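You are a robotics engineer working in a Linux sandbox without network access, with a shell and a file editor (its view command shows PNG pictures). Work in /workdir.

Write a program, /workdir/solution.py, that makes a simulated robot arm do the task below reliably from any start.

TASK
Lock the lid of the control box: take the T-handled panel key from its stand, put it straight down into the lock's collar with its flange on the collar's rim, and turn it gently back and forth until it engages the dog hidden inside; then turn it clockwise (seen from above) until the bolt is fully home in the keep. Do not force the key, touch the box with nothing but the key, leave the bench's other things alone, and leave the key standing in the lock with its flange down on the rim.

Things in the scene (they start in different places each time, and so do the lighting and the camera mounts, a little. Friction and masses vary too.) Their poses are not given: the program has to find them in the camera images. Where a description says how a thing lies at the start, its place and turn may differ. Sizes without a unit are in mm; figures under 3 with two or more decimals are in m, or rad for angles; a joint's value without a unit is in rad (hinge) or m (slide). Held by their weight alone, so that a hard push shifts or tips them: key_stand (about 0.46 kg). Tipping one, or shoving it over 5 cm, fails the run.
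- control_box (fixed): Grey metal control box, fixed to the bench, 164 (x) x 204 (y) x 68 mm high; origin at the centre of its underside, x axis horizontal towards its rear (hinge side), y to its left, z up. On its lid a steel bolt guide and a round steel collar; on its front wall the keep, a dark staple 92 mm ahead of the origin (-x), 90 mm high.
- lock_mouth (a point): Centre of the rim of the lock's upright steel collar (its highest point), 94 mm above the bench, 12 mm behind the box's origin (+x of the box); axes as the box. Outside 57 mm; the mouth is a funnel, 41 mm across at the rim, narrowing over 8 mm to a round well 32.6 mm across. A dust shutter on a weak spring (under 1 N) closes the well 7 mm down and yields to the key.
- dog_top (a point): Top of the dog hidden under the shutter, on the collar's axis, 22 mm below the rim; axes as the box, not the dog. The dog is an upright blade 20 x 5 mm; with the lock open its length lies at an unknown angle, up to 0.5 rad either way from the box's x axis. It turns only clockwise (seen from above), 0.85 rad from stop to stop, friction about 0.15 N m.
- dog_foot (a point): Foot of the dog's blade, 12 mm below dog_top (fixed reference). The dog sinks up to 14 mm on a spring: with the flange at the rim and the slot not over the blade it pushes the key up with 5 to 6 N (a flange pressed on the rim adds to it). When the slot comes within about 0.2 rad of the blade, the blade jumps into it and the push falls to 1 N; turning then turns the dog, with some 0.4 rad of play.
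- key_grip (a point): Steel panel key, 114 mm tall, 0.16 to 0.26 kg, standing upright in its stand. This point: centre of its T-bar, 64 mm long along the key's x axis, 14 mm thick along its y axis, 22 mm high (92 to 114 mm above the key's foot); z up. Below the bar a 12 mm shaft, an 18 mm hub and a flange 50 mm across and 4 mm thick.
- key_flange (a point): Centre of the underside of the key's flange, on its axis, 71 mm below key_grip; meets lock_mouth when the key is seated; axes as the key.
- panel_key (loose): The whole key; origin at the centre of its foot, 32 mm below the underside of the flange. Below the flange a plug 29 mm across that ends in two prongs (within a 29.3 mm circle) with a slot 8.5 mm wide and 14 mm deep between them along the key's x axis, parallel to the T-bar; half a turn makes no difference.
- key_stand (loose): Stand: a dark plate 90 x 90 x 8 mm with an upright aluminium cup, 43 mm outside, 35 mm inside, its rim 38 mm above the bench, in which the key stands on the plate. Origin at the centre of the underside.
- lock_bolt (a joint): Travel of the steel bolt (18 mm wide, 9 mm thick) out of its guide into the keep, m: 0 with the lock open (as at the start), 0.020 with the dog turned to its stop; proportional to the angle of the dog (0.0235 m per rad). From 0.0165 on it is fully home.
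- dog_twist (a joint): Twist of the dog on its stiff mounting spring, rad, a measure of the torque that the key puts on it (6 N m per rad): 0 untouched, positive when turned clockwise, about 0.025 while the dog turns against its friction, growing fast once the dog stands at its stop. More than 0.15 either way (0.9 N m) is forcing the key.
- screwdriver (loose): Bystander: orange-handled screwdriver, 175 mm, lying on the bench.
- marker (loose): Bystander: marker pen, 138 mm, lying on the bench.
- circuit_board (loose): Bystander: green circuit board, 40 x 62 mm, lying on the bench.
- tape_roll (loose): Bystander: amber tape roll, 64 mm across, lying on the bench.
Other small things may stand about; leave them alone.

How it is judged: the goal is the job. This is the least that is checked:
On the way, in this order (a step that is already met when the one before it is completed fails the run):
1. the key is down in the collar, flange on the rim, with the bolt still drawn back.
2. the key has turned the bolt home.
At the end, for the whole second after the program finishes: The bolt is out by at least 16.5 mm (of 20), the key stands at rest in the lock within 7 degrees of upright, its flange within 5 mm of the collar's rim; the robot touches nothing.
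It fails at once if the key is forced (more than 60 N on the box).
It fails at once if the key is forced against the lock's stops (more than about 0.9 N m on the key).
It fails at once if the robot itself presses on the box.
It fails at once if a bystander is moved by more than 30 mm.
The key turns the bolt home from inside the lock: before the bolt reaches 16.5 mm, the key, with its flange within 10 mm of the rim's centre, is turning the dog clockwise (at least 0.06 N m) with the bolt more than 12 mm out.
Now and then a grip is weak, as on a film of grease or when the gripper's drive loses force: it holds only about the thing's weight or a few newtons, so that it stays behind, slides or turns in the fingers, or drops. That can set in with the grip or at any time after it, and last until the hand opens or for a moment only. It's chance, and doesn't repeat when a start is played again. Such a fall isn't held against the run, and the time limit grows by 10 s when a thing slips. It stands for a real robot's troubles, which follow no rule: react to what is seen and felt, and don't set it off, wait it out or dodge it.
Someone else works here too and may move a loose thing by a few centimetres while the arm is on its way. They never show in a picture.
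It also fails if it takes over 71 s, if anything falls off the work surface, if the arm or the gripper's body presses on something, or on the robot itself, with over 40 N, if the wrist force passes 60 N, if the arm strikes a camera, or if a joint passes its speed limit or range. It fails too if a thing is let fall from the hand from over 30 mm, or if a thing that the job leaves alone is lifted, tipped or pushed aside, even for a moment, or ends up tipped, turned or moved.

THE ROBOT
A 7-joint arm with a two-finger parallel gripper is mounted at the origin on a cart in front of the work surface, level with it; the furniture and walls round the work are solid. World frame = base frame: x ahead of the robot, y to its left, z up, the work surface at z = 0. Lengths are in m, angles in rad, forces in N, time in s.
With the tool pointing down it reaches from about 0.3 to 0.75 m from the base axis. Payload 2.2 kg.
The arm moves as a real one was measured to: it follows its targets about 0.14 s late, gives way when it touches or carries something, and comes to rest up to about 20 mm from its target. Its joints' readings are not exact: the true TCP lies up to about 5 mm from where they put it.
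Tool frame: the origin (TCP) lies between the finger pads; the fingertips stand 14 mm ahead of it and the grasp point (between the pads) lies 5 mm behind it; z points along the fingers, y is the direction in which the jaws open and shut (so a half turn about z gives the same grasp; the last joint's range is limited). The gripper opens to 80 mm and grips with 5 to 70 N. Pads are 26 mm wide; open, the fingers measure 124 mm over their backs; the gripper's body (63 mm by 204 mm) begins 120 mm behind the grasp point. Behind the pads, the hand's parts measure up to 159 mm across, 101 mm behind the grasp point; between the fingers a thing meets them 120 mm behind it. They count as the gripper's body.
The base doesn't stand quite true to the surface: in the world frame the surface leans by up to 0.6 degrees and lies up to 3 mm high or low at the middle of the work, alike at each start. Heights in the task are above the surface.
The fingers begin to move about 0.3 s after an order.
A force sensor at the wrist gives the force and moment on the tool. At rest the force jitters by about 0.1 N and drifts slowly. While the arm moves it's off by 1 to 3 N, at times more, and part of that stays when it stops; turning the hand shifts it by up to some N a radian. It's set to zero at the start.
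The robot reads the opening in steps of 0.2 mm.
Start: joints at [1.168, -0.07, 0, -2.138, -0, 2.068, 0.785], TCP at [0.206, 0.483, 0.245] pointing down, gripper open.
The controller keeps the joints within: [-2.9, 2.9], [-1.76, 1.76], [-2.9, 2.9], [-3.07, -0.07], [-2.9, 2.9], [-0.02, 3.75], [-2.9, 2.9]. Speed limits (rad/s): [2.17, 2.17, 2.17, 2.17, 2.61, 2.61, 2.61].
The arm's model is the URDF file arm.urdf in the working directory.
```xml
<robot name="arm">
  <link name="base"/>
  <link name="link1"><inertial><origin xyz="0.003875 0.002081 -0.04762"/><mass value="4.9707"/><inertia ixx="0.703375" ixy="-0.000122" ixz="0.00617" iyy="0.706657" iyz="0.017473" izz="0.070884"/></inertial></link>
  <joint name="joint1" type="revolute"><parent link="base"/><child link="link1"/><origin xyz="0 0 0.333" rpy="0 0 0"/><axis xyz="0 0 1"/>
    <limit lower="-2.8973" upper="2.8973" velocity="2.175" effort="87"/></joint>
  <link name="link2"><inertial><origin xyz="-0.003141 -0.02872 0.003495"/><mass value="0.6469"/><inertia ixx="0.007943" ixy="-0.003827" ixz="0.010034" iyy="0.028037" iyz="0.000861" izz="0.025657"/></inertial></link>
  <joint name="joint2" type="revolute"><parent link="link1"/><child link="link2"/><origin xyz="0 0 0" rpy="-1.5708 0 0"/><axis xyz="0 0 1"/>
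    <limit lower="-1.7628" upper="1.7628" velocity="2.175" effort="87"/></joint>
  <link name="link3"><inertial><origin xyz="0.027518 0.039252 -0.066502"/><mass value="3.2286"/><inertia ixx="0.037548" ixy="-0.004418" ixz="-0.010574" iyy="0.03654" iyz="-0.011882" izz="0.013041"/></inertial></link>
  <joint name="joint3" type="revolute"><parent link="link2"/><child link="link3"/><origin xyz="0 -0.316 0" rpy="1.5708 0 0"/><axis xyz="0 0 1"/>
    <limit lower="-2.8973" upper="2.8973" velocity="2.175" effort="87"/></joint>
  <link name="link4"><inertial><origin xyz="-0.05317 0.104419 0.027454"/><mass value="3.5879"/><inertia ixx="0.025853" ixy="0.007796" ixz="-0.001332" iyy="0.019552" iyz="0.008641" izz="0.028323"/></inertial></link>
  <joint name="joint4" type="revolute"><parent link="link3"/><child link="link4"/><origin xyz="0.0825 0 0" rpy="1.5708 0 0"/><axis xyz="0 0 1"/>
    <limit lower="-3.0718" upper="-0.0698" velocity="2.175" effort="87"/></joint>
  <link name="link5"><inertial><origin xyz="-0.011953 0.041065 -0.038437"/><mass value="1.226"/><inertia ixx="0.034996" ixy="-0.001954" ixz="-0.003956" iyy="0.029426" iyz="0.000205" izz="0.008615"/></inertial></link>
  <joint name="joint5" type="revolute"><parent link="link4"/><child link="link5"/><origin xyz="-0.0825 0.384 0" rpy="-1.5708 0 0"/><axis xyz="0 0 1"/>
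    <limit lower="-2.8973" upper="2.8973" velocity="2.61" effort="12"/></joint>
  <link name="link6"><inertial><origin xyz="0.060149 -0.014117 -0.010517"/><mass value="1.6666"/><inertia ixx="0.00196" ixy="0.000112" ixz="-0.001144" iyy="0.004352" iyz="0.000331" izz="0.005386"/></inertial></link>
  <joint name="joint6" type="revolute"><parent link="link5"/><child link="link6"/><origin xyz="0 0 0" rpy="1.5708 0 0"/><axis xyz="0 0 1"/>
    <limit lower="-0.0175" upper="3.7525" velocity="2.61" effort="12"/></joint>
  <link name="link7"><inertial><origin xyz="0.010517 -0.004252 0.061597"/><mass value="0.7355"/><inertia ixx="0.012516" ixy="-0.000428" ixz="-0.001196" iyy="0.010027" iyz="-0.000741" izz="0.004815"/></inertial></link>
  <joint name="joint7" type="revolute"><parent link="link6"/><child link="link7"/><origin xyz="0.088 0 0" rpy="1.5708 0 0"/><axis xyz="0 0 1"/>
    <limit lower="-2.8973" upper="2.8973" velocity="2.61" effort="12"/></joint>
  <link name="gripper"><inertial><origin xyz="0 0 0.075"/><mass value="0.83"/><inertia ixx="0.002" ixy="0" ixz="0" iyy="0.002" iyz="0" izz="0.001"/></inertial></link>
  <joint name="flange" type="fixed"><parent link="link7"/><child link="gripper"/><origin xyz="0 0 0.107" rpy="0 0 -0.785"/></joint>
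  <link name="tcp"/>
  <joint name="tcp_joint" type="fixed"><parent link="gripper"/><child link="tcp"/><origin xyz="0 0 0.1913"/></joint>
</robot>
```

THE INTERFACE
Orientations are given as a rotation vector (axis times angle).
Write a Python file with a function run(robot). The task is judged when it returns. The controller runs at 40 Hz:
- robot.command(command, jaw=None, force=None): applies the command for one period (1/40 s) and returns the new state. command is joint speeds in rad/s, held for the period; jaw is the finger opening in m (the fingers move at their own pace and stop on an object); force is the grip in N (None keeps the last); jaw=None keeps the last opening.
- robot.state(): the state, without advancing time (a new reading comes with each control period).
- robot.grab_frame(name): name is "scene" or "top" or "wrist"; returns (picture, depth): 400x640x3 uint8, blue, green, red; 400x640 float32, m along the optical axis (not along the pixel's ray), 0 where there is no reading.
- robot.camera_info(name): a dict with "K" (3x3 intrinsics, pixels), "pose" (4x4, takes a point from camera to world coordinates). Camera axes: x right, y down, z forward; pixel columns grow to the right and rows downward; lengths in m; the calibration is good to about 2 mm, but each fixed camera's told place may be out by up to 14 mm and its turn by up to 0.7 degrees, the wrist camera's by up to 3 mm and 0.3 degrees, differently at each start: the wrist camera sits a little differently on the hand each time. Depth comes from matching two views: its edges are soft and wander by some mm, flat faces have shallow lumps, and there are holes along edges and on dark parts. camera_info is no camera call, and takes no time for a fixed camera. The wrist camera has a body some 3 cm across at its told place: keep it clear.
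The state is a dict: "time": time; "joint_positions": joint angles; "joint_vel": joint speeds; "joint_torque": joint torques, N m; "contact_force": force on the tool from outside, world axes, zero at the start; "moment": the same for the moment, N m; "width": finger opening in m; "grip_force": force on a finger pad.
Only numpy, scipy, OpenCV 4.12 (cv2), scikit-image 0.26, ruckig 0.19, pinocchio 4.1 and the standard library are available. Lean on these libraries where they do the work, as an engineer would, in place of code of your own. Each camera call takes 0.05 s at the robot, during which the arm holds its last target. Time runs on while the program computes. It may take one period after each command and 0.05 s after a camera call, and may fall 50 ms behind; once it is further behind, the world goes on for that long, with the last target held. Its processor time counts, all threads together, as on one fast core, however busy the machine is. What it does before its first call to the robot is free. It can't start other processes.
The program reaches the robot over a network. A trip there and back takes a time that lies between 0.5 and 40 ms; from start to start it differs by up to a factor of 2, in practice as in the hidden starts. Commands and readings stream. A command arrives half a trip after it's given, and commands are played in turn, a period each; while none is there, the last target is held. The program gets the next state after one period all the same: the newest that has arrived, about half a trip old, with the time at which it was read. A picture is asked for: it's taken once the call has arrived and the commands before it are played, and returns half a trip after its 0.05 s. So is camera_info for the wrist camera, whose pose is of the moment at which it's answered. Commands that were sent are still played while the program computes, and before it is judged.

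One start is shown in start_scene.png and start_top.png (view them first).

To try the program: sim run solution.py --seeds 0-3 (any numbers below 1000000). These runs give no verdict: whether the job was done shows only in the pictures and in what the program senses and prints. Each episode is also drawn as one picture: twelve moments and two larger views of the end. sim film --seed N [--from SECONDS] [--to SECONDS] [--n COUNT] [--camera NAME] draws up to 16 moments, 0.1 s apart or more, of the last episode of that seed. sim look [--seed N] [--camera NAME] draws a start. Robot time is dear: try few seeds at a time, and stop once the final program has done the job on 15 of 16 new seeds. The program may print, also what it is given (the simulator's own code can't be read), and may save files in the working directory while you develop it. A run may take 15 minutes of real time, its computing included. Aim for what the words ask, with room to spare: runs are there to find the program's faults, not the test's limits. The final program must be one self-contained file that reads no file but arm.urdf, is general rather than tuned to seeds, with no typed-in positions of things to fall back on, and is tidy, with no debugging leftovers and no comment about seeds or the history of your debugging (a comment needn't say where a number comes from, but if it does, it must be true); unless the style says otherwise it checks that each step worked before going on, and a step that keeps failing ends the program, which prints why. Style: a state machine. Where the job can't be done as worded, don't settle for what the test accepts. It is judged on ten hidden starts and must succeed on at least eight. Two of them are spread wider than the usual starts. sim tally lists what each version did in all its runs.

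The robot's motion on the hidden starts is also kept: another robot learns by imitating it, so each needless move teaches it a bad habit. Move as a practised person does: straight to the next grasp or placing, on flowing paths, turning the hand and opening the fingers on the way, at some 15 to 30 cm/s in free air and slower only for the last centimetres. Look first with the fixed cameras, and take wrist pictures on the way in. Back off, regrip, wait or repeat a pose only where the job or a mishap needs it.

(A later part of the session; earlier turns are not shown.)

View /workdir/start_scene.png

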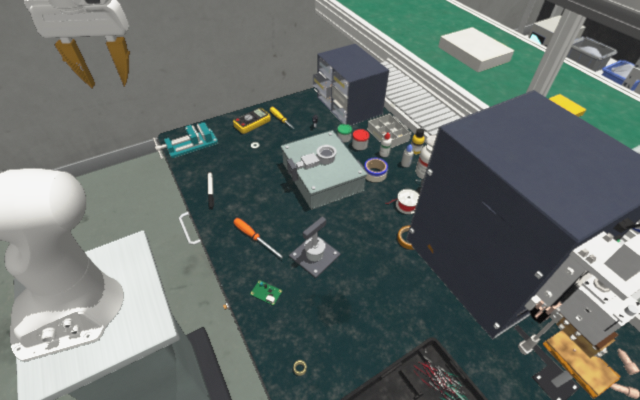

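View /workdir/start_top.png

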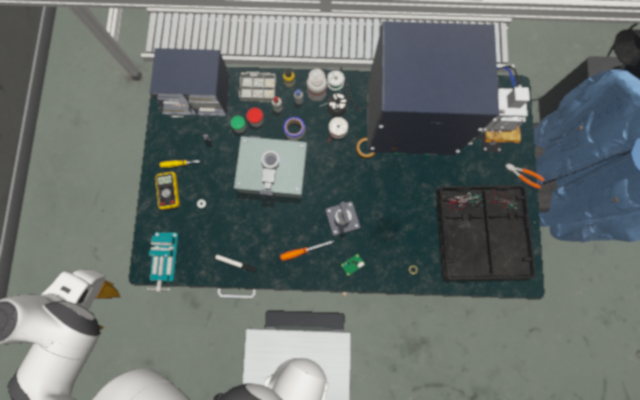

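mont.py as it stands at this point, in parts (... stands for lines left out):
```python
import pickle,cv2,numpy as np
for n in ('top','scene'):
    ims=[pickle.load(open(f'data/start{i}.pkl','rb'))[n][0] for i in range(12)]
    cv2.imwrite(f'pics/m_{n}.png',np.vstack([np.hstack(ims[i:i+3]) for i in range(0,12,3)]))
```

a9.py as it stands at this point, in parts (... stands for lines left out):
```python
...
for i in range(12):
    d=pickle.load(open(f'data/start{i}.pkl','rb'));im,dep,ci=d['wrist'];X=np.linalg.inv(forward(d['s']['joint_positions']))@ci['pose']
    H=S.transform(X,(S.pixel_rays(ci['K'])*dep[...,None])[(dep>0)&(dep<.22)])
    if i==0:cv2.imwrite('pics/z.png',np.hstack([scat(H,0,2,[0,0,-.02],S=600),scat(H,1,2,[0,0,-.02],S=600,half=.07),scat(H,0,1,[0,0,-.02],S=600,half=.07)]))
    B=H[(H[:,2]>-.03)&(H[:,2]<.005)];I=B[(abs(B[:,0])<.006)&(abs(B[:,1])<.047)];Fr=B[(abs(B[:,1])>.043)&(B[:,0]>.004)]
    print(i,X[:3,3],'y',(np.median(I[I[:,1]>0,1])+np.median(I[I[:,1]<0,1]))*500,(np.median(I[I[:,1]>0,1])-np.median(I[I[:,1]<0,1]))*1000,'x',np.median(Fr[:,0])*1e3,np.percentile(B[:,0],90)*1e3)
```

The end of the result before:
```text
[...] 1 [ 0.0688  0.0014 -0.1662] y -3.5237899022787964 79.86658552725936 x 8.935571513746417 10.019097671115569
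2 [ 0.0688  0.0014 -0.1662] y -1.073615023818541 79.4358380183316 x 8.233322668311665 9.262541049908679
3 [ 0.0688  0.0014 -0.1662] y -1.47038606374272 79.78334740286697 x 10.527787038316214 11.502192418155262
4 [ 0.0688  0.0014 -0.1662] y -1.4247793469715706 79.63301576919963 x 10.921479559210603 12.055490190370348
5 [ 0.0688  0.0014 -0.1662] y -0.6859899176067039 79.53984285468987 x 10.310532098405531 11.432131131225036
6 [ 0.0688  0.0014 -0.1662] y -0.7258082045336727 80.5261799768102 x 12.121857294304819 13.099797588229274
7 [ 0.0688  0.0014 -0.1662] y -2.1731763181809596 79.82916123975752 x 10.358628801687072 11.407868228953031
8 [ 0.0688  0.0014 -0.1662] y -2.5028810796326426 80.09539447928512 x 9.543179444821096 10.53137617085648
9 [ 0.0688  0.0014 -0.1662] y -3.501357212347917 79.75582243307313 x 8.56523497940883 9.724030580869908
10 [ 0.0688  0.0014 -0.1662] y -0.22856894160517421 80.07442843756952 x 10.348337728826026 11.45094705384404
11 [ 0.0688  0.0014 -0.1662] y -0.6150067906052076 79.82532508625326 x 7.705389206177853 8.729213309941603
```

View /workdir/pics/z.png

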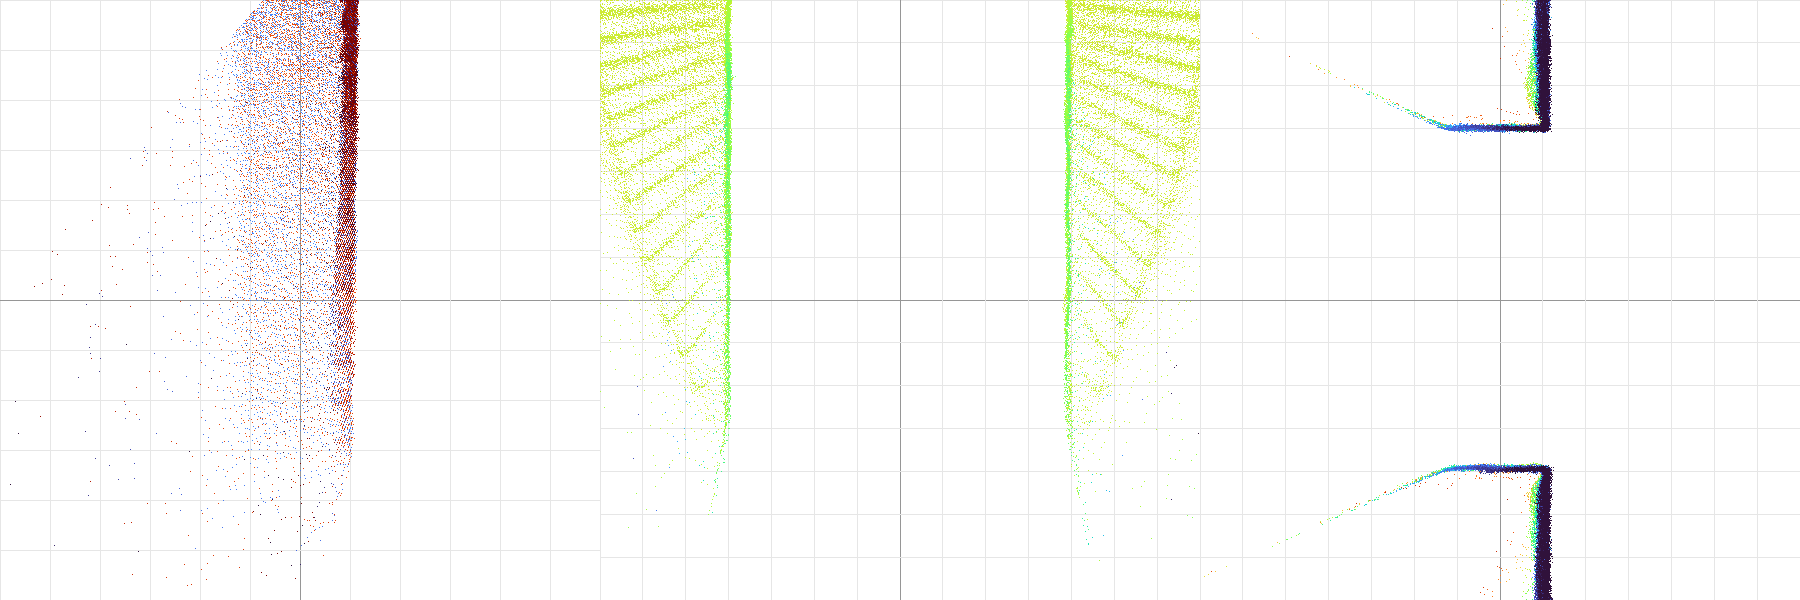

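```bash
cd /workdir; python3 - <<'E'
s=open('solution.py').read()
s=s.replace("(x < -0.025) & (x > -0.07)","(x < -0.035) & (x > -0.075)")
open('solution.py','w').write(s)
E
cat > a10.py <<'E'
import pickle,numpy as np,solution as S,cv2
from lib import scat
class R:
    def __init__(s,d):s.d=d
    def camera_info(s,n):return s.d[n][2]
    def grab_frame(s,n):return s.d[n][:2]
ims=[]
for i in (1,4,8,10):
  r=R(pickle.load(open(f'data/start{i}.pkl','rb')))
  for n in('scene','top'):
    P=S.bench_cloud(r,n);b=S.find_box(P);print(i,n,b);ims.append(cv2.resize(cv2.erode(scat((S.between(P,.05,.11)-[0,0,.075])*[1,1,6],0,1,[b[0],b[1],0],half=.15,S=400),np.ones((3,3))),(480,480)))
cv2.imwrite('pics/z.png',np.vstack([np.hstack(ims[::2]),np.hstack(ims[1::2])]))
E
python3 a10.py
cat > e3.py <<'E'

def run(robot):
    j=Job(robot);j.survey();a=j.arm
    for yaw in (2.9,1.33,-.24):
        a.move(np.r_[j.lock[:2],.215,yaw,0],.28);a.wait(.4);v=j.camera.look();j.look_at_lock(v)
    d=v.depth;H=j.camera.rays[(d>0)&(d<.22)]*d[(d>0)&(d<.22),None]+j.camera.mount[:3,3]
    B=H[(H[:,2]>-.03)&(H[:,2]<.005)];I=B[(abs(B[:,0])<.006)&(abs(B[:,1])<.047)];Fr=B[(abs(B[:,1])>.043)&(B[:,0]>.004)]
    print('y',(np.median(I[I[:,1]>0,1])+np.median(I[I[:,1]<0,1]))*500,'x',np.median(Fr[:,0])*1e3,np.percentile(B[:,0],90)*1e3)
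E
sh go.sh 6,7 e3.py
```

View /workdir/pics/z.png

```text
1 scene [0.5367 0.0932 0.5074]
1 top [ 0.5028  0.1007 -2.621 ]
4 scene [ 0.6112  0.1073 -0.258 ]
4 top [ 0.6116  0.1077 -0.2226]
8 scene [0.467  0.0955 0.0145]
8 top [0.4585 0.094  0.0434]
10 scene [0.6173 0.1799 0.0115]
10 top [0.6422 0.181  0.0026]
seed 6: ran (8.74 s, 0.1 s of it while the program computed)
  peaks (forces smoothed over 0.04 s; joint_speed as a share of its limit): {'wrist_N': 1.24, 'joint_speed': 0.58}
  printed:
       survey [0.611 0.037 0.094] -0.238 [ 0.618 -0.293 -2.822] 1970
       circle 0.0163 1.0 1.56 0.36 [ 0.   -0.25]
       rim [0.61712506 0.03675276 0.09658506] well [0.61712506 0.03650276 0.09658506] 0.0
       circle 0.0163 1.0 1.68 0.45 [0.25 0.25]
       rim [0.61538282 0.03680901 0.09667886] well [0.61563282 0.03705901 0.09667886] 0.0
       circle 0.0163 1.0 1.57 0.39 [0.25 0.  ]
       rim [0.61600008 0.03875152 0.09667025] well [0.61625008 0.03875152 0.09667025] 0.0
    y -0.7175848410950203 x 10.45215093381402 11.557317905497522
    log 2880
seed 7: ran (8.36 s)
  peaks (forces smoothed over 0.04 s; joint_speed as a share of its limit): {'wrist_N': 1.22, 'joint_speed': 0.58}
  printed:
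       survey [0.624 0.17  0.094] -0.203 [ 0.566 -0.266 -2.815] 1975
       circle 0.0163 1.0 1.46 0.38 [ 0.   -0.25]
       rim [0.63502454 0.16661856 0.09329625] well [0.63502454 0.16636856 0.09329625] 0.0
       circle 0.0163 1.0 1.47 0.39 [-0.5  0. ]
       rim [0.63216999 0.16807038 0.09312974] well [0.63166999 0.16807038 0.09312974] 0.0
       circle 0.0163 1.0 1.48 0.36 [0.25 0.5 ]
       rim [0.63309236 0.17085168 0.09309427] well [0.63334236 0.17135168 0.09309427] 0.0
    y -2.2281659048159415 x 10.318127970908474 11.292124118421865
    log 2876
seed 6 drawn, picture: /workdir/pics/film_18_6.png
seed 7 drawn, picture: /workdir/pics/film_18_7.png
2 run
```

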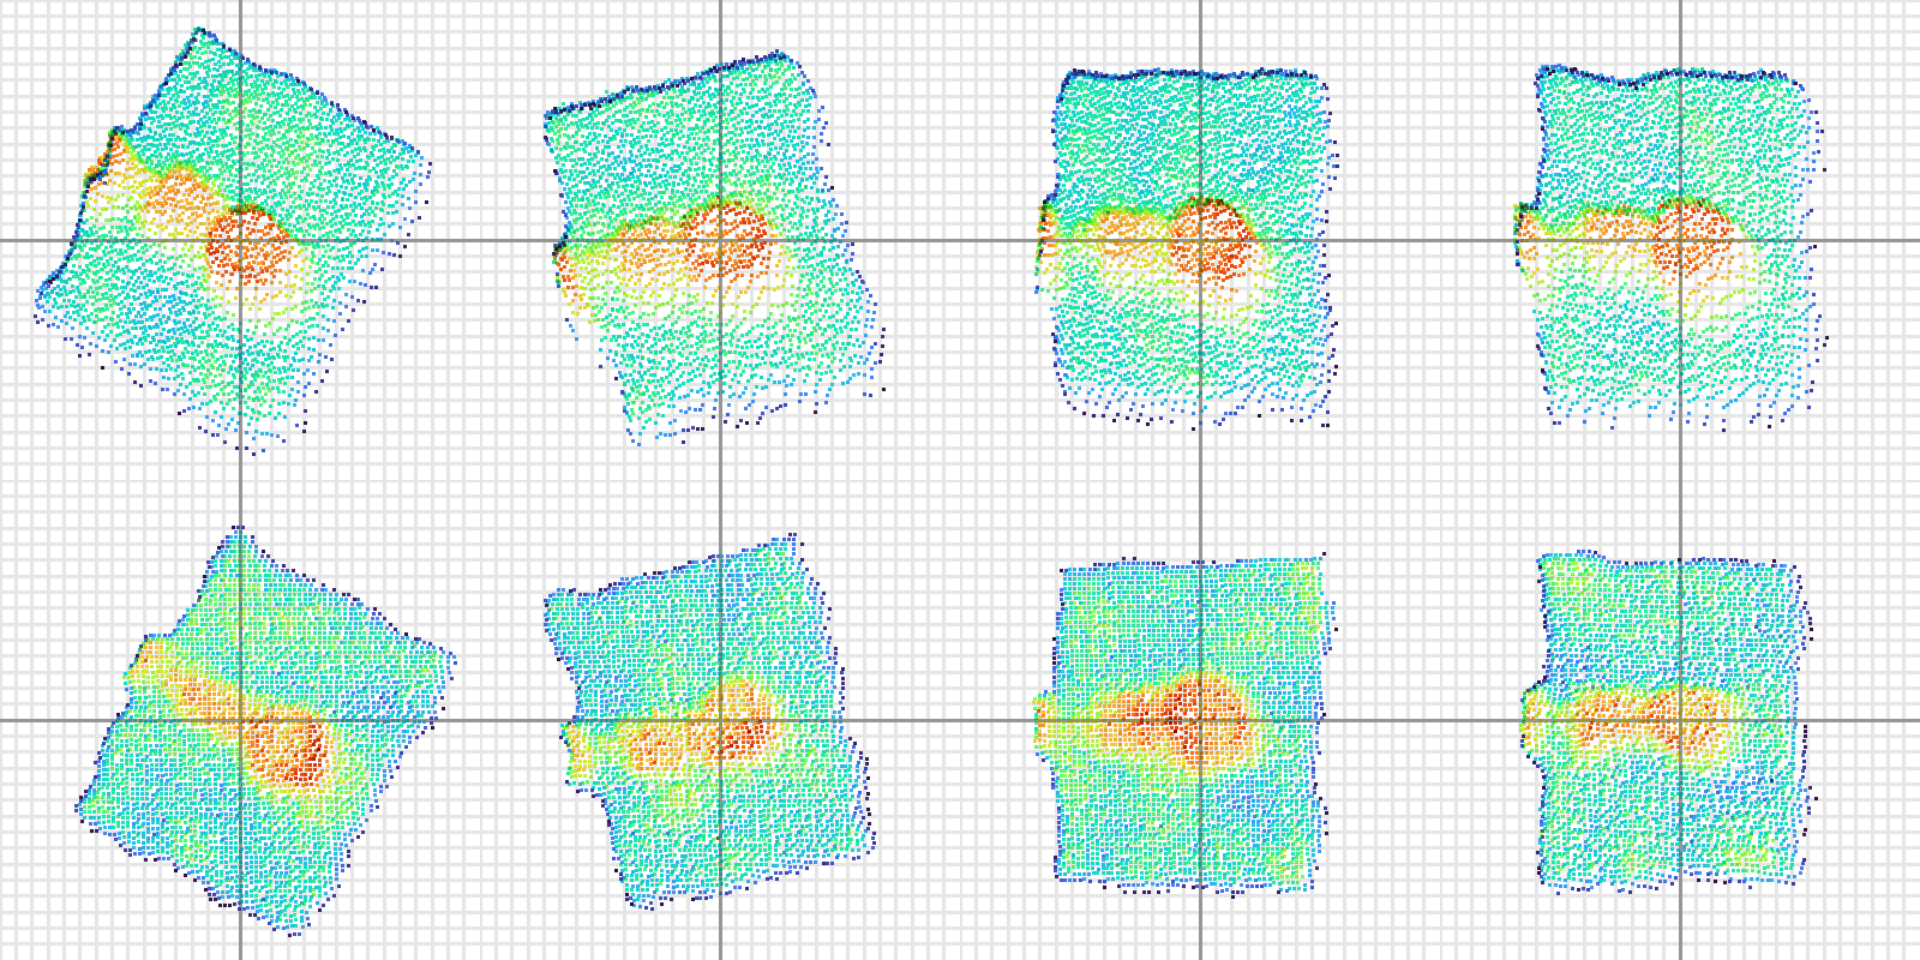

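```bash
cd /workdir; sed -i "s/tag='%04d'.*/tag='%05d'%(int(abs(r.info['top'][0]['K'][0,0]*1e4+r.info['top'][0]['pose'][0,3]*1e7))%100000)/" rec.py; python3 - <<'E'
s=open('solution.py').read()
s=s.replace("(x < -0.035) & (x > -0.075) & (np.abs(y) < 0.014), 2]\n            return strip.mean()","(x < -0.058) & (x > -0.09) & (np.abs(y) < 0.018), 2]\n            return np.percentile(strip, 75)")
s=s.replace('''        self.rays = pixel_rays(info["K"]) @ self.mount[:3, :3].T.astype(np.float32)
''','''        self.rays = pixel_rays(info["K"]) @ self.mount[:3, :3].T.astype(np.float32)
        self.calibrate()

    def calibrate(self):
        """Correct the camera's place on the hand so that the open fingers appear where they are."""
        depth = self.robot.grab_frame("wrist")[1]
        close = (depth > 0) & (depth < 0.22)
        x, y, _ = between(self.rays[close] * depth[close, None] + self.mount[:3, 3], -0.03, 0.005).T
        pads = y[(np.abs(x) < 0.006) & (np.abs(y) < 0.047)]
        flanks = x[(np.abs(y) > 0.044) & (x > 0.004)]
        if min((pads > 0).sum(), (pads < 0).sum(), len(flanks)) > 30:
            middle = (np.median(pads[pads > 0]) + np.median(pads[pads < 0])) / 2
            self.mount[:2, 3] -= np.median(flanks) - FINGER_FLANK, middle
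''')
s=s.replace("KEY_WEIGHT = 2.1\n","KEY_WEIGHT = 2.1                  # N\nFINGER_FLANK = 0.011              # tool x of the fingers' faces that the wrist camera sees\n")
a=s.index("    def would_show(");b=s.index("    def fit_circle(")
s=s[:a]+'''    def would_show(self, view, pose, point, radius):
        """Whether a level disc is in sight from a pose, past the fingers and key as they stand in `view`."""
        angles = np.linspace(0, 2 * np.pi, 16, endpoint=False)
        ring = point + radius * np.c_[np.cos(angles), np.sin(angles), 0 * angles]
        image = transform(np.linalg.inv(hand_frame(pose) @ self.mount), ring) @ self.intrinsics.T
        pixels = (image[None, :, :2] / image[:, 2:]).astype(np.float32)
        depth = cv2.remap(view.depth, pixels, None, cv2.INTER_NEAREST, borderValue=0.01)
        return not np.any((depth > 0) & (depth < 0.26))

'''+s[b:]
a=s.index("    def start(self, goal");b=s.index("    def remaining(self)")
s=s[:a]+'''    def add_stroke(self, shift, speed, accel, initial_speed=0.0):
        """Lay a stroke over those under way; its speeds and acceleration are in shares of the shift."""
        job, profile = ruckig.InputParameter(1), ruckig.Trajectory(1)
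        job.current_velocity, job.target_position = [initial_speed], [1.0]
        job.max_velocity, job.max_acceleration = [speed], [accel]
        job.max_jerk = [accel * (40.0 if initial_speed else 7.0)]
        ruckig.Ruckig(1).calculate(job, profile)
        self.strokes.append((self.clock, shift, profile))
        self.goal = self.goal + shift

    def start(self, goal, speed):
        shift = goal - self.goal
        length, angle = max(np.linalg.norm(shift[:3]), 1e-6), max(np.abs(shift[3:]).max(), 1e-6)
        self.add_stroke(shift, min(speed / length, 1.5 / angle), min(0.8 / length, 4.0 / angle))

    def brake(self):
        self.strokes, self.goal = [], self.pose.copy()
        self.add_stroke(0.1 * self.velocity, 10.0, 70.0, initial_speed=10.0)

'''+s[b:]
s=s.replace("        self.strokes, self.clock = [], 0.0\n","        self.strokes, self.clock, self.velocity = [], 0.0, np.zeros(5)\n")
s=s.replace('''        self.pose = self.goal.copy()
        for begun, shift, profile in self.strokes:
            self.pose -= shift * (1.0 - profile.at_time(self.clock - begun)[0][0])
''','''        pose = self.goal - sum(shift * (1.0 - profile.at_time(self.clock - begun)[0][0])
                               for begun, shift, profile in self.strokes)
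        self.pose, self.velocity = pose, (pose - self.pose) / DT
''')
a=s.index("class Step(Enum)")
s=s[:a]+'''class Step(Enum):
    SURVEY = auto()
    APPROACH = auto()
    GRIP = auto()
    LIFT = auto()
    CARRY = auto()
    INSERT = auto()
    SEARCH = auto()
    TURN = auto()
    RELEASE = auto()
    PUT_BACK = auto()
    LET_GO = auto()
    FIND_KEY = auto()
    DONE = auto()


class Mishap(Exception):
    """A step did not work; `then` is the step that deals with it."""

    def __init__(self, reason, then):
        super().__init__(reason)
        self.then = then


class Job:
    def __init__(self, robot):
        self.robot = robot
        self.arm = Arm(robot)
        self.camera = WristCamera(robot, self.arm)
        self.obstacles = None
        self.lock = self.box_yaw = None     # centre of the rim, heading of the box
        self.key = None                     # the key's frame in the world when it was last left alone
        self.held = None                    # the key's frame in the hand's frame
        self.view = None                    # the last wrist picture of the held key
        self.grasp = self.closed_width = self.contact = None
        self.engaged = False
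        self.turned = 0.0                   # how far the dog has been felt to turn

    def run(self):
        step, failures = Step.SURVEY, dict.fromkeys(Step, 0)
        while step is not Step.DONE:
            print(f"{self.arm.state['time']:5.1f} s  {step.name}")
            try:
                step = getattr(self, step.name.lower())()
            except Mishap as mishap:
                print(f"{self.arm.state['time']:5.1f} s  {step.name} failed: {mishap}")
                self.arm.brake()
                failures[step] += 1
                if failures[step] > 3:
                    self.arm.run()
                    print(f"Giving up: {step.name} keeps failing ({mishap}).")
                    return
                step = mishap.then
        print("The bolt is home and the key stands in the lock.")

    # ---- helpers

    @property
    def key_in_lock(self):
        return np.hypot(*(transform(self.key, FLANGE) - self.lock)[:2]) < 0.012

    def choose_grasp(self):
        """The handiest grasp that clears the furniture and lets the wrist turn the key all the way."""
        arm, key_yaw = self.arm, heading(self.key)
        angle = wrap(key_yaw - self.box_yaw + 0.6, np.pi) - 0.6
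        options = []
        for quarter, tilt in product(range(-4, 5), (0, 0.15, -0.15, 0.28, -0.28, 0.4, -0.4, 0.52, -0.52)):
            pose = np.r_[self.key[:3, 3], key_yaw + quarter * np.pi / 2, tilt]
            if abs(0.785 + np.arctan2(pose[1], pose[0]) - pose[3]) > 3.0:
                continue
            for half_turns in (0,) if self.key_in_lock else (-1, 0, 1):
                grasp = Grasp(pose, quarter % 2 == 1, pose[3] - angle + half_turns * np.pi)
                swing = 0.0 if self.key_in_lock else abs(grasp.lock_yaw + ENTRY_ANGLE - pose[3])
                cost = 0.3 * abs(pose[3] - arm.goal[3]) + 0.4 * swing + 10 * abs(tilt) + 4.5 * grasp.by_ends
                options.append((cost, grasp))
        seat = self.lock - FLANGE
        tight = []
        for _, grasp in sorted(options, key=lambda option: option[0]):
            sweep = [np.r_[seat, grasp.lock_yaw + a, grasp.pose[4]] for a in np.linspace(LAST_ANGLE, BACK_ANGLE, 6)]
            poses = [grasp.pose, backed_off(grasp.pose, 0.09), grasp.pose + 0.12 * UP]
            room = clearance(poses, self.obstacles, grasp.opening)
            if room > 0.005 and all(map(reachable, [sweep[0], sweep[-1], sweep[2], grasp.pose, poses[2]])):
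                room = min(room, clearance(sweep, self.obstacles, grasp.opening))
                if room >= CLEARANCE:
                    return grasp
                tight.append((room, grasp))
        room, grasp = max(tight, key=lambda option: option[0], default=(0.0, None))
        if room < 0.005:
            raise Mishap("no grasp keeps the hand clear of the furniture", Step.FIND_KEY)
        return grasp

    def look_at_key(self):
        """Update the standing key's frame from a wrist picture; returns whether its whole bar showed."""
        view = self.camera.look()
        found = self.camera.find_bar(view, np.linalg.inv(view.hand) @ self.key, 0.09)
        if found is None:
            return False
        self.key = view.hand @ found[0]
        print("   key", self.key[:3, 3].round(4), heading(self.key).round(3), self.key[:2, 2].round(3), found[1])
        return found[1]

    def look_at_held_key(self):
        """Update the key's frame in the hand from a wrist picture; returns how far it was from its place."""
        self.view = self.camera.look()
        found = self.camera.find_bar(self.view, self.held, 0.05)
        if found is None:
            return np.inf
        held = found[0]
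        flange = held @ make_frame(FLANGE, np.eye(3))
        centre = self.camera.fit_circle(self.view, flange, FLANGE_RADIUS, 0.003, dark_inside=False)
        if centre is not None:
            held[:3, 3] += centre - flange[:3, 3]
        print("   held", (held[:3, 3] * 1e3).round(1), held[:3, 2].round(3), held[:3, 0].round(3), found[1])
        moved, self.held = np.linalg.norm(held[:3, 3] - self.held[:3, 3]), held
        return moved

    def check_grip(self, then):
        state = self.arm.state
        if abs(state["width"] - self.closed_width) > 0.0015:
            raise Mishap("the fingers have lost their hold on the key", then)
        if self.arm.recent("grip_force", 2) < 0.4 * GRIP_FORCE:
            raise Mishap("the grip has gone weak", then)

    def over_lock(self, height, offset=(0.0, 0.0)):
        """The pose that holds the key's foot at a height over the rim, ready to go in."""
        flange = self.lock + np.r_[offset, PLUG_LENGTH + height]
        return holding(self.held, flange, self.grasp.lock_yaw + ENTRY_ANGLE)

    def lookouts(self):
        """Poses close to the lock from which its well shows past the key, least detour first."""
        yaw = self.grasp.lock_yaw + ENTRY_ANGLE
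        poses = [self.over_lock(CARRY_HEIGHT, distance * np.array([np.cos(yaw + side), np.sin(yaw + side)]))
                 for distance, side in product((-0.03, -0.045, -0.06, -0.08, -0.1), np.linspace(-1.6, 1.6, 7))]
        poses.sort(key=lambda pose: np.linalg.norm((pose - self.arm.goal)[:2])
                   + 2 * np.linalg.norm(pose[:2] - self.lock[:2]))
        return (pose for pose in poses if self.camera.would_show(self.view, pose, self.lock, 0.021)
                and reachable(pose) and clearance([pose], self.obstacles, self.closed_width) > 0.01)

    def angle(self):
        return self.arm.yaw - self.grasp.lock_yaw

    def press(self, force, spin=0.0, sway=(0.0, 0.0)):
        self.contact.press(force, spin, sway)
        self.check_grip(Step.LET_GO)
        if self.contact.gap < -0.004:
            raise Mishap("the fingers slide down the key", Step.LET_GO)

    def open_fingers(self):
        """Open the fingers, still bearing lightly on a key that is in the lock until they come away."""
        arm = self.arm
        arm.jaw, arm.load = self.grasp.opening, 0.0
        for _ in range(50):
            if self.contact and arm.state["width"] < self.closed_width + 0.001 and self.contact.gap > -0.002:
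                self.contact.press(3.0)
            else:
                arm.push *= 0.6
                arm.step()
            if arm.state["width"] > self.grasp.width + 0.008:
                break
        arm.push, arm.yielding, self.contact = 0.0, False, None

    # ---- steps

    def survey(self):
        """Find the box, the key and the obstacles with the fixed cameras."""
        clouds = [bench_cloud(self.robot, name) for name in ("scene", "top")]
        sights = [(cloud, box) for cloud in clouds if (box := find_box(cloud)) is not None]
        if not sights:
            raise Mishap("the control box is not to be seen", Step.SURVEY)
        place = np.mean([box[:2] for _, box in sights], axis=0)
        self.lock = np.r_[place, RIM_HEIGHT]
        self.box_yaw = np.angle(sum(np.exp(2j * box[2]) for _, box in sights)) / 2
        for cloud, box in sights:
            cloud[:, :2] += place - box[:2]
        self.key = next((key for cloud in clouds if (key := find_standing_key(cloud)) is not None), None)
        if self.key is None:
            raise Mishap("the key is not to be seen", Step.SURVEY)
        points = between(np.vstack(clouds), 0.135, 0.6)
        self.obstacles = thin_out(points[np.hypot(*(points[:, :2] - self.arm.goal[:2]).T) > 0.25], 0.012)
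        self.arm.record(self.robot.state())
        print("   survey", self.lock.round(3), self.box_yaw.round(3), self.key[:3, 3].round(3), len(self.obstacles))
        return Step.APPROACH

    def approach(self):
        """Bring the open fingers round the bar, correcting the aim from wrist pictures on the way."""
        arm = self.arm
        self.grasp = self.choose_grasp()
        print("   grasp", self.grasp)
        if np.linalg.norm((arm.goal - self.grasp.pose)[:2]) > 0.04:
            hover = backed_off(self.grasp.pose, 0.095)
            for corner in route(arm.goal, hover, self.obstacles, arm.jaw):
                print("   corner", corner)
                arm.move(corner, FAST, until=0.06)
            arm.move(hover, FAST, until=0.035)
        arm.move(backed_off(self.grasp.pose, STAND_OFF), 0.12, until=0.035)
        for _ in range(6):
            aimed = self.key
            whole = self.look_at_key()
            shift, twist = self.key[:3, 3] - aimed[:3, 3], wrap(heading(self.key) - heading(aimed), np.pi)
            self.grasp.pose = self.grasp.pose + np.r_[shift, twist, 0.0]
            self.grasp.lock_yaw += twist * self.key_in_lock
            if whole and clearance([self.grasp.pose], self.obstacles, self.grasp.opening) < 0.6 * CLEARANCE:
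                self.grasp, whole = self.choose_grasp(), False
                print("   grasp", self.grasp)
            if not whole:
                arm.jaw = 0.08
                arm.move(backed_off(self.grasp.pose, STAND_OFF + 0.02), 0.15)
                continue
            arm.jaw = self.grasp.opening
            if arm.remaining() > 0.02 or np.linalg.norm(shift) > 0.007 or abs(twist) > 0.15:
                arm.move(backed_off(self.grasp.pose, STAND_OFF), 0.12, until=0.01)
                continue
            zero = arm.recent("contact_force", 8)[2]

            def feel():
                if arm.recent("contact_force", 2)[2] - zero > 8.0:
                    raise Mishap("the fingers have met something", Step.LET_GO)

            arm.move(self.grasp.pose, NEAR, until=0.004 if self.grasp.by_ends else 0.018, watch=feel)
            return Step.GRIP
        raise Mishap("the key's bar is not where it was expected", Step.FIND_KEY)

    def grip(self):
        arm = self.arm
        arm.jaw = 0.0
        for _ in range(50):
            arm.step()
            widths = [state["width"] for state in list(arm.history)[-3:]]
            if arm.state["grip_force"] > 0.7 * GRIP_FORCE and np.ptp(widths) < 0.0005:
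                break
        else:
            raise Mishap("the grip is weak", Step.LET_GO)
        self.closed_width = arm.state["width"]
        if abs(self.closed_width - self.grasp.width) > 0.005:
            raise Mishap(f"the fingers closed to {1000 * self.closed_width:.0f} mm", Step.LET_GO)
        self.held = np.linalg.inv(arm.frame) @ self.key
        if not self.key_in_lock:
            return Step.LIFT
        if self.look_at_held_key() > 0.01:
            raise Mishap("the key is not between the pads", Step.LET_GO)
        arm.yielding = True
        arm.move(holding(self.held, transform(arm.frame @ self.held, FLANGE), arm.goal[3]), NEAR)
        self.contact = Contact(arm, self.held, self.lock, borne=False)
        return Step.INSERT

    def lift(self):
        """Draw the key straight up out of its stand, and see that it comes along."""
        arm = self.arm
        rise = self.over_lock(CARRY_HEIGHT)[2] - arm.goal[2]
        arm.load = KEY_WEIGHT
        arm.move(arm.goal + rise * UP, 0.2, until=rise - 0.03, watch=lambda: self.check_grip(Step.PUT_BACK))
        if self.look_at_held_key() > 0.005:
            raise Mishap("the key slides in the fingers", Step.PUT_BACK)
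        arm.step()
        return Step.CARRY

    def carry(self):
        """Bring the key over the collar, by way of a spot from which one picture shows both."""
        arm = self.arm

        def watch():
            if arm.state["width"] < self.closed_width - 0.004:
                raise Mishap("the key has dropped", Step.FIND_KEY)

        for lookout in islice(self.lookouts(), 0, 9, 4):
            corners = route(arm.goal, lookout, self.obstacles, self.closed_width)
            print("   lookout", (lookout[:2] - self.lock[:2]).round(3), corners)
            arm.run(until=0.055, watch=watch)
            for corner in corners:
                arm.move(corner, 0.2, until=0.04, watch=watch)
            arm.move(lookout, FAST, until=0.006, watch=watch)
            if self.look_at_held_key() == np.inf:
                raise Mishap("the key is no longer between the pads", Step.FIND_KEY)
            rim = self.camera.find_rim(self.view, self.lock)
            if rim is not None:
                well = self.camera.find_well(self.view, rim)
                print("   rim", rim, "well", well)
                self.lock = rim if well is None else well
                if well is not None:
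                    break
        if rim is None:
            raise Mishap("the collar is not to be seen", Step.CARRY)
        arm.move(self.over_lock(0.018), 0.15, until=0.012, watch=watch)
        arm.move(self.over_lock(-0.001), 0.04, until=0.003, watch=watch)
        self.contact = Contact(arm, self.held, self.lock, borne=True)
        return Step.INSERT

    def insert(self):
        """Lower the key until its flange is on the rim; where it catches on an edge, sway it to and fro."""
        contact, gaps, caught = self.contact, deque(maxlen=6), 0.0
        for _ in range(round(7.0 / DT)):
            force = np.interp(contact.gap, (0.004, 0.01), (SEAT_FORCE, FEEL_FORCE))
            gaps.append(contact.gap)
            still = len(gaps) == gaps.maxlen and gaps[0] - gaps[-1] < 0.0005 and contact.force > force - 1.5
            if still and contact.gap < 0.004:
                print("   seated", contact.gap.round(4), (contact.flange - self.lock).round(4))
                return Step.TURN if self.engaged else Step.SEARCH
            if gaps[0] - gaps[-1] > 0.002:
                if caught:
                    print("   freed", caught, contact.gap.round(4), (contact.flange - self.lock).round(4))
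                caught = 0.0
            elif still or caught:
                if not caught:
                    print("   caught", contact.gap.round(4), (contact.flange - self.lock).round(4))
                caught += DT
            phase = 2 * np.pi * 1.3 * caught
            sway = min(0.005 + 0.003 * caught, 0.011) * np.sin(phase) * np.array([np.cos(phase / 6), np.sin(phase / 6)])
            self.press(force, sway=sway)
        reason = f"the flange stays {1000 * contact.gap:.0f} mm above the rim"
        self.arm.push, self.arm.yielding, self.contact = 0.0, False, None
        self.arm.move(self.arm.goal + (PLUG_LENGTH + CARRY_HEIGHT - contact.gap) * UP, 0.12, until=0.02)
        raise Mishap(reason, Step.CARRY)

    def search(self):
        """Turn the key gently back and forth until the dog resists."""
        for direction, limit in ((1, BACK_ANGLE), (-1, FORTH_ANGLE)) * 2:
            felt = []
            while direction * (limit + self.grasp.lock_yaw - self.arm.goal[3]) > 0.02:
                self.press(SEAT_FORCE, 0.55 * direction)
                felt.append((direction * self.angle(), -direction * self.contact.torque))
                if felt[-1][1] > usual_torque(felt, 0.06) + 0.085:
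                    print("   engaged", direction, self.angle(), felt[-1][1], usual_torque(felt, 0.06))
                    self.engaged = True
                    self.turned = 0.0 if direction < 0 else self.turned - PLAY
                    return Step.TURN
        raise Mishap("the key does not find the dog", Step.LET_GO)

    def turn(self):
        """Turn the key clockwise until the dog stands firmly at its stop."""
        felt, before = [], self.angle()
        while before > LAST_ANGLE:
            self.press(SEAT_FORCE, -0.55 if self.turned < DOG_TRAVEL - 0.22 else -0.28)
            self.turned, before = self.turned + before - self.angle(), self.angle()
            felt.append((-before, self.contact.torque))
            if felt[-1][1] > np.clip(usual_torque(felt, 0.2) + 0.2, 0.33, 0.5):
                print("   stop", before, self.turned, felt[-1][1], usual_torque(felt, 0.2))
                if self.turned > DOG_TRAVEL - 0.1:
                    return Step.RELEASE
                raise Mishap(f"the key is blocked after {self.turned:.2f} rad", Step.LET_GO)
        self.engaged = False
        raise Mishap("the key turns without meeting the stop", Step.SEARCH)

    def release(self):
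        """Ease the key off the stop, let go, rise, and see that it stays seated."""
        arm = self.arm
        for count in range(17):
            self.contact.press(SEAT_FORCE - 3.0, 0.7)
            if count == 8:
                arm.jaw = self.grasp.opening
        self.open_fingers()
        self.key = arm.frame @ self.held
        arm.move(backed_off(arm.goal, 0.08), 0.2, until=0.01)
        seen = self.look_at_key()
        arm.run()
        gap = transform(self.key, FLANGE)[2] - self.lock[2]
        print("   final gap", gap)
        if not seen:
            raise Mishap("the key is not to be seen in the lock", Step.FIND_KEY)
        if gap > 0.0035:
            self.engaged = False
            raise Mishap(f"the flange stands {1000 * gap:.0f} mm above the rim", Step.APPROACH)
        return Step.DONE

    def put_back(self):
        """Lower a slipping key into its stand again."""
        arm = self.arm
        arm.move(self.grasp.pose + 0.002 * UP, 0.15, until=0.015)
        return Step.LET_GO

    def let_go(self):
        """Open the fingers and rise clear of the bar, to take hold afresh."""
        arm = self.arm
        if self.contact:
            arm.run()
            self.key = arm.frame @ self.held
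            self.key[:3, 3] = self.lock - FLANGE + [0, 0, np.clip(self.contact.gap, 0.003, 0.024)]
            self.turned -= PLAY / 4
        self.open_fingers()
        return Step.APPROACH

    def find_key(self):
        raise Mishap("todo", Step.FIND_KEY)


def run(robot):
    Job(robot).run()
'''
s=s.replace('''# ---------------------------------------------------------------- the job
''','''def holding(held, flange, yaw):
    """The hand pose with this yaw that holds the key upright with its flange at a point."""
    pose = np.r_[0.0, 0.0, 0.0, yaw, np.arctan2(-held[0, 2], -held[2, 2])]
    pose[:3] = flange - transform(hand_frame(pose) @ held, FLANGE)
    return pose


# ---------------------------------------------------------------- feeling

class Contact:
    """Presses the held key down into the lock with a set force, yielding sideways."""

    def __init__(self, arm, held, lock, borne):
        """`borne`: whether the key's weight hangs on the hand now, while the sensor's zero is taken."""
        self.arm, self.held, self.lock = arm, held, lock
        flange = transform(hand_frame(arm.goal) @ held, FLANGE)
        self.axis, self.level = flange[:2], flange[2]
        self.sink = self.spin = self.torque_zero = 0.0
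        self.sway = np.zeros(2)
        self.force_zero = arm.recent("contact_force", 8)[2] - (0.0 if borne else KEY_WEIGHT)
        self.torque_zero = self.torque
        arm.yielding = True

    @property
    def flange(self):
        return transform(self.arm.frame @ self.held, FLANGE)

    @property
    def gap(self):
        return self.flange[2] - self.lock[2]

    @property
    def force(self):
        return self.arm.recent("contact_force", 2)[2] - self.force_zero

    @property
    def torque(self):
        """Resistance to turning clockwise, taken about the line from the sensor to the plug."""
        line = transform(self.arm.frame, SENSOR) - (self.flange - [0, 0, PLUG_LENGTH / 2])
        return self.arm.recent("moment", 2) @ line / line[2] - self.torque_zero

    def press(self, force, spin=0.0, sway=(0.0, 0.0)):
        """One period of pressing with a force, turning at a rate and swaying off the axis.

        `level` falls until the force is felt. As much of that as the key cannot follow, `sink`,
        is asked for as a pure push, so that pressing does not tilt the hand.
        """
        arm = self.arm
        self.level -= DT * np.clip(0.011 * (force - self.force), -0.04, 0.04)
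        self.sink += 0.15 * (arm.frame[2, 3] - forward(arm.q_due)[2, 3])
        self.spin += np.clip(spin - self.spin, -6.0 * DT, 6.0 * DT)
        self.sway += 0.5 * (sway - self.sway)
        if self.gap < 0.005:
            self.axis = self.axis + 0.1 * (self.flange[:2] - self.axis)
        flange = np.r_[self.axis + self.sway, self.level + self.sink]
        arm.goal = holding(self.held, flange, arm.goal[3] + self.spin * DT)
        arm.push = self.sink * arm.vertical_stiffness()
        arm.step()


def usual_torque(felt, default):
    """The torque a little way back along a stroke of (angle, torque) readings."""
    earlier = [torque for angle, torque in felt if 0.07 < felt[-1][0] - angle < 0.25]
    return np.median(earlier) if len(earlier) > 3 else default


# ---------------------------------------------------------------- the job
''')
s=s.replace("from itertools import product","from itertools import islice, product")
s=s.replace("FLANGE_DROP, FLANGE_RADIUS, PLUG_LENGTH = 0.071, 0.025, 0.032","FLANGE = np.array([0.0, 0.0, -0.071])\nFLANGE_RADIUS, PLUG_LENGTH = 0.025, 0.032")
s=s.replace("DOG_TRAVEL = 0.85","DOG_TRAVEL, PLAY = 0.85, 0.4").replace("CLEARANCE = 0.018\n","CLEARANCE = 0.018                 # between the hand and the furniture\nSTAND_OFF = 0.048                 # of the grasp point from the bar at the last look\nCARRY_HEIGHT = 0.035              # of the key's foot over the rim\n")
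s=s.replace("WILLINGNESS =","SENSOR = np.array([0.0, 0.0, -0.186])                  # the wrist flange, from the grasp point\nWILLINGNESS =",1)
s=s.replace('''def transform(''','''def heading(frame):
    return np.arctan2(frame[1, 0], frame[0, 0])


def transform(''')
s=s.replace('"""The T-bar of the key in its stand as (x, y, yaw), or None."""','"""The frame of the key in its stand, or None."""').replace("best = len(bar), np.r_[bar[:, :2].mean(axis=0), yaw]","best = len(bar), make_frame([*bar[:, :2].mean(axis=0), BAR_IN_STAND], pin.rpy.rpyToMatrix(0, 0, yaw))")
s=s.replace("def find_bar(self, view, guess, radius, height):","def find_bar(self, view, guess, radius):").replace("""radius),
                         BAR_TOP - height, BAR_TOP + height)""","radius), -0.009, 0.027)")
s=s.replace('''    return next((corners for corners in options if room(corners) >= wanted), None) or (
        [] if room([]) >= wanted else max(options, key=room))
''','''    for corners in options:
        if room(corners) >= wanted:
            return corners
    return max(options, key=room)
''')
open('solution.py','w').write(s)
E
sed -i "s/    print(\[S.find_standing.*/    print([S.find_box(S.bench_cloud(r,n))[2].round(3).item() for n in('scene','top')]);t2=time.process_time()/" off.py; OMP_NUM_THREADS=1 python3 off.py | grep -v survey | paste - -;  sh go.sh 0,2,3,4
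```

```text
[0.057, 0.059]	0 [ 0.45 -0.16  0.11  2.54  0.  ] False 3.2 [] clear 1.000 t 0.09 0.00
[0.507, 0.521]	1 [ 0.48 -0.31  0.11  0.26  0.  ] False 0.51 [] clear 1.000 t 0.08 0.00
[-0.017, -0.054]	2 [ 0.5  -0.13  0.11  0.39  0.  ] False 3.11 [] clear 1.000 t 0.08 0.00
[0.02, 0.057]	3 [ 0.66 -0.28  0.11  0.68 -0.52] False 3.18 [] clear 0.022 t 0.07 0.11
[-0.258, -0.223]	4 [ 0.67 -0.21  0.11  2.66  0.28] False 2.9 [] clear 0.024 t 0.07 0.10
[-0.23, -0.211]	5 [ 0.62 -0.29  0.11  0.32 -0.15] False 2.92 [] clear 0.031 t 0.09 0.01
[-0.39, -0.402]	6 [ 0.41 -0.1   0.11  3.29  0.  ] False 2.75 [] clear 1.000 t 0.08 0.00
[-0.209, -0.17]	7 [ 0.57 -0.27  0.11  0.33  0.  ] False 2.95 [] clear 0.053 t 0.09 0.01
[0.015, 0.043]	8 [ 0.4  -0.3   0.11  1.75  0.  ] False 0.03 [] clear 1.000 t 0.08 0.00
[-0.385, -0.43]	9 [ 0.47 -0.08  0.11  0.74  0.  ] False 2.73 [] clear 1.000 t 0.08 0.00
[0.011, 0.003]	10 [ 0.53 -0.15  0.11  0.82  0.  ] False 0.01 [] clear 0.088 t 0.09 0.00
[-0.422, -0.446]	11 [ 0.51 -0.23  0.11  0.43  0.  ] False 2.71 [] clear 0.097 t 0.09 0.01
seed 0: ran (15.39 s)
  peaks (forces smoothed over 0.04 s; joint_speed as a share of its limit): {'wrist_N': 7.43, 'joint_speed': 0.5}
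  printed:
      0.0 s  SURVEY
       survey [0.629 0.043 0.094] 0.074 [ 0.445 -0.159  0.111] 1953
      0.2 s  APPROACH
       grasp Grasp(pose=array([ 0.44514977, -0.1590712 ,  0.111     ,  2.50033019,  0.        ]), by_ends=False, lock_yaw=np.float64(3.215186249496556))
       key [ 0.4476 -0.1562  0.1125] 2.604 [-0.01   0.006] True
       key [ 0.4477 -0.1569  0.1122] 2.598 [-0.011  0.007] True
      3.8 s  GRIP
      4.6 s  LIFT
       circle 0.025 0.64 0.98 0.38 [0.25 0.5 ]
       held [ 0.8 -0.7 -0.6] [ 0.022 -0.    -1.   ] [1.    0.002 0.022] True
      5.0 s  CARRY
       lookout [ 0.012 -0.058] []
       circle 0.025 0.64 0.98 0.36 [-0.25  0.25]
       held [ 0.3 -0.5 -0.6] [ 0.022 -0.    -1.   ] [1.    0.005 0.022] True
       circle 0.0163 1.0 1.38 0.32 [0.5 0. ]
       rim [0.63204991 0.04370814 0.09514627] well [0.63254991 0.04370814 0.09514627]
      7.4 s  INSERT
       seated 0.0001 [0.0006 0.0002 0.0001]
      8.8 s  SEARCH
       engaged -1 -0.04138785975586412 0.12746088064157562 0.029943220250507826
     10.4 s  TURN
       stop -0.9886345863525099 0.9472467265966458 0.4670468076156535 0.24918468380234843
     12.6 s  RELEASE
       key [0.632  0.0451 0.1664] 2.408 [-0.007  0.014] True
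       final gap 0.00024771328109117474
    The bolt is home and the key stands in the lock.
    log 00131
seed 2: ran (17.79 s)
  peaks (forces smoothed over 0.04 s; joint_speed as a share of its limit): {'wrist_N': 8.49, 'joint_speed': 0.48}
  printed:
      0.0 s  SURVEY
       survey [0.525 0.18  0.094] -0.01 [ 0.5   -0.132  0.111] 2156
      0.2 s  APPROACH
       grasp Grasp(pose=array([ 0.50016178, -0.13168025,  0.111     ,  0.35617785,  0.        ]), by_ends=False, lock_yaw=np.float64(3.131251719751502))
       key [ 0.502  -0.1391  0.11  ] -2.785 [-0.002 -0.001] True
       key [ 0.5029 -0.1393  0.11  ] -2.797 [0.001 0.   ] True
      3.8 s  GRIP
      4.5 s  LIFT
       circle 0.025 0.65 0.83 0.29 [0.   0.25]
       held [-0.3  0.1 -0.9] [ 0.005 -0.    -1.   ] [-1.    -0.01  -0.005] True
      5.0 s  CARRY
       lookout [ 0.027 -0.036] []
       circle 0.025 0.65 0.75 0.31 [0.75 0.5 ]
       held [-0.7  0.3 -0.8] [ 0.004 -0.    -1.   ] [-1.    -0.015 -0.004] True
       circle 0.0163 1.0 1.29 0.32 [-0.25  1.  ]
       rim [0.5311647  0.1776237  0.09141332] well [0.5309147  0.1786237  0.09141332]
      8.4 s  INSERT
       seated 0.0006 [0.0004 0.0002 0.0006]
      9.9 s  SEARCH
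       engaged -1 -0.7714923745794273 0.15855335138487714 0.05892891245202818
     12.8 s  TURN
       stop -1.7080478536033263 0.936555479023899 0.40448569867272927 0.19182674146749704
     15.0 s  RELEASE
       key [0.5307 0.1772 0.1628] -1.537 [0.002 0.007] True
       final gap 0.00036237081717364894
    The bolt is home and the key stands in the lock.
    log 31417
seed 3: ran (7.22 s, 0.16 s of it while the program computed)
  peaks (forces smoothed over 0.04 s; joint_speed as a share of its limit): {'wrist_N': 3.19, 'joint_speed': 0.38}
  printed:
    Traceback (most recent call last):
      File "/workdir/dev.py", line 979, in run
        try:_run(r)
            ~~~~^^^
      File "/workdir/dev.py", line 964, in run
        Job(robot).run()
        ~~~~~~~~~~~~~~^^
      File "/workdir/dev.py", line 622, in run
        step = getattr(self, step.name.lower())()
      File "/workdir/dev.py", line 859, in carry
        if rim is None:
           ^^^
    UnboundLocalError: cannot access local variable 'rim' where it is not associated with a value
      0.0 s  SURVEY
       survey [ 0.622 -0.05   0.094] 0.041 [ 0.661 -0.285  0.111] 1760
      0.2 s  APPROACH
       grasp Grasp(pose=array([ 0.66087734, -0.28526632,  0.111     ,  0.68629632, -0.52      ]), by_ends=False, lock_yaw=np.float64(3.1826014863172976))
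       key [ 0.6569 -0.284   0.112 ] -2.522 [0.005 0.004] True
       key [ 0.6573 -0.2841  0.1119] -2.519 [0.004 0.003] True
      4.8 s  GRIP
      5.5 s  LIFT
       held [ 1.1  0.  -1.5] [ 0.504 -0.001 -0.864] [-0.864  0.005 -0.504] True
      5.9 s  CARRY
    log 74708
seed 4: ran (5.89 s, 0.12 s of it while the program computed)
  peaks (forces smoothed over 0.04 s; joint_speed as a share of its limit): {'wrist_N': 1.26, 'joint_speed': 0.41}
  printed:
      0.0 s  SURVEY
       survey [0.611 0.108 0.094] -0.244 [ 0.674 -0.208  0.111] 2149
      0.2 s  APPROACH
       grasp Grasp(pose=array([ 0.67400002, -0.20794106,  0.111     ,  2.68588919,  0.28      ]), by_ends=False, lock_yaw=np.float64(2.897722265460302))
      4.4 s  APPROACH failed: the key's bar is not where it was expected
      4.4 s  FIND_KEY
      4.4 s  FIND_KEY failed: todo
      4.4 s  FIND_KEY
      4.4 s  FIND_KEY failed: todo
      4.4 s  FIND_KEY
      4.4 s  FIND_KEY failed: todo
      4.4 s  FIND_KEY
      4.4 s  FIND_KEY failed: todo
    Giving up: FIND_KEY keeps failing (todo).
    log 37509
seed 0 drawn, picture: /workdir/pics/film_22_0.png
seed 2 drawn, picture: /workdir/pics/film_22_2.png
seed 3 drawn, picture: /workdir/pics/film_22_3.png
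seed 4 drawn, picture: /workdir/pics/film_22_4.png
4 run
```

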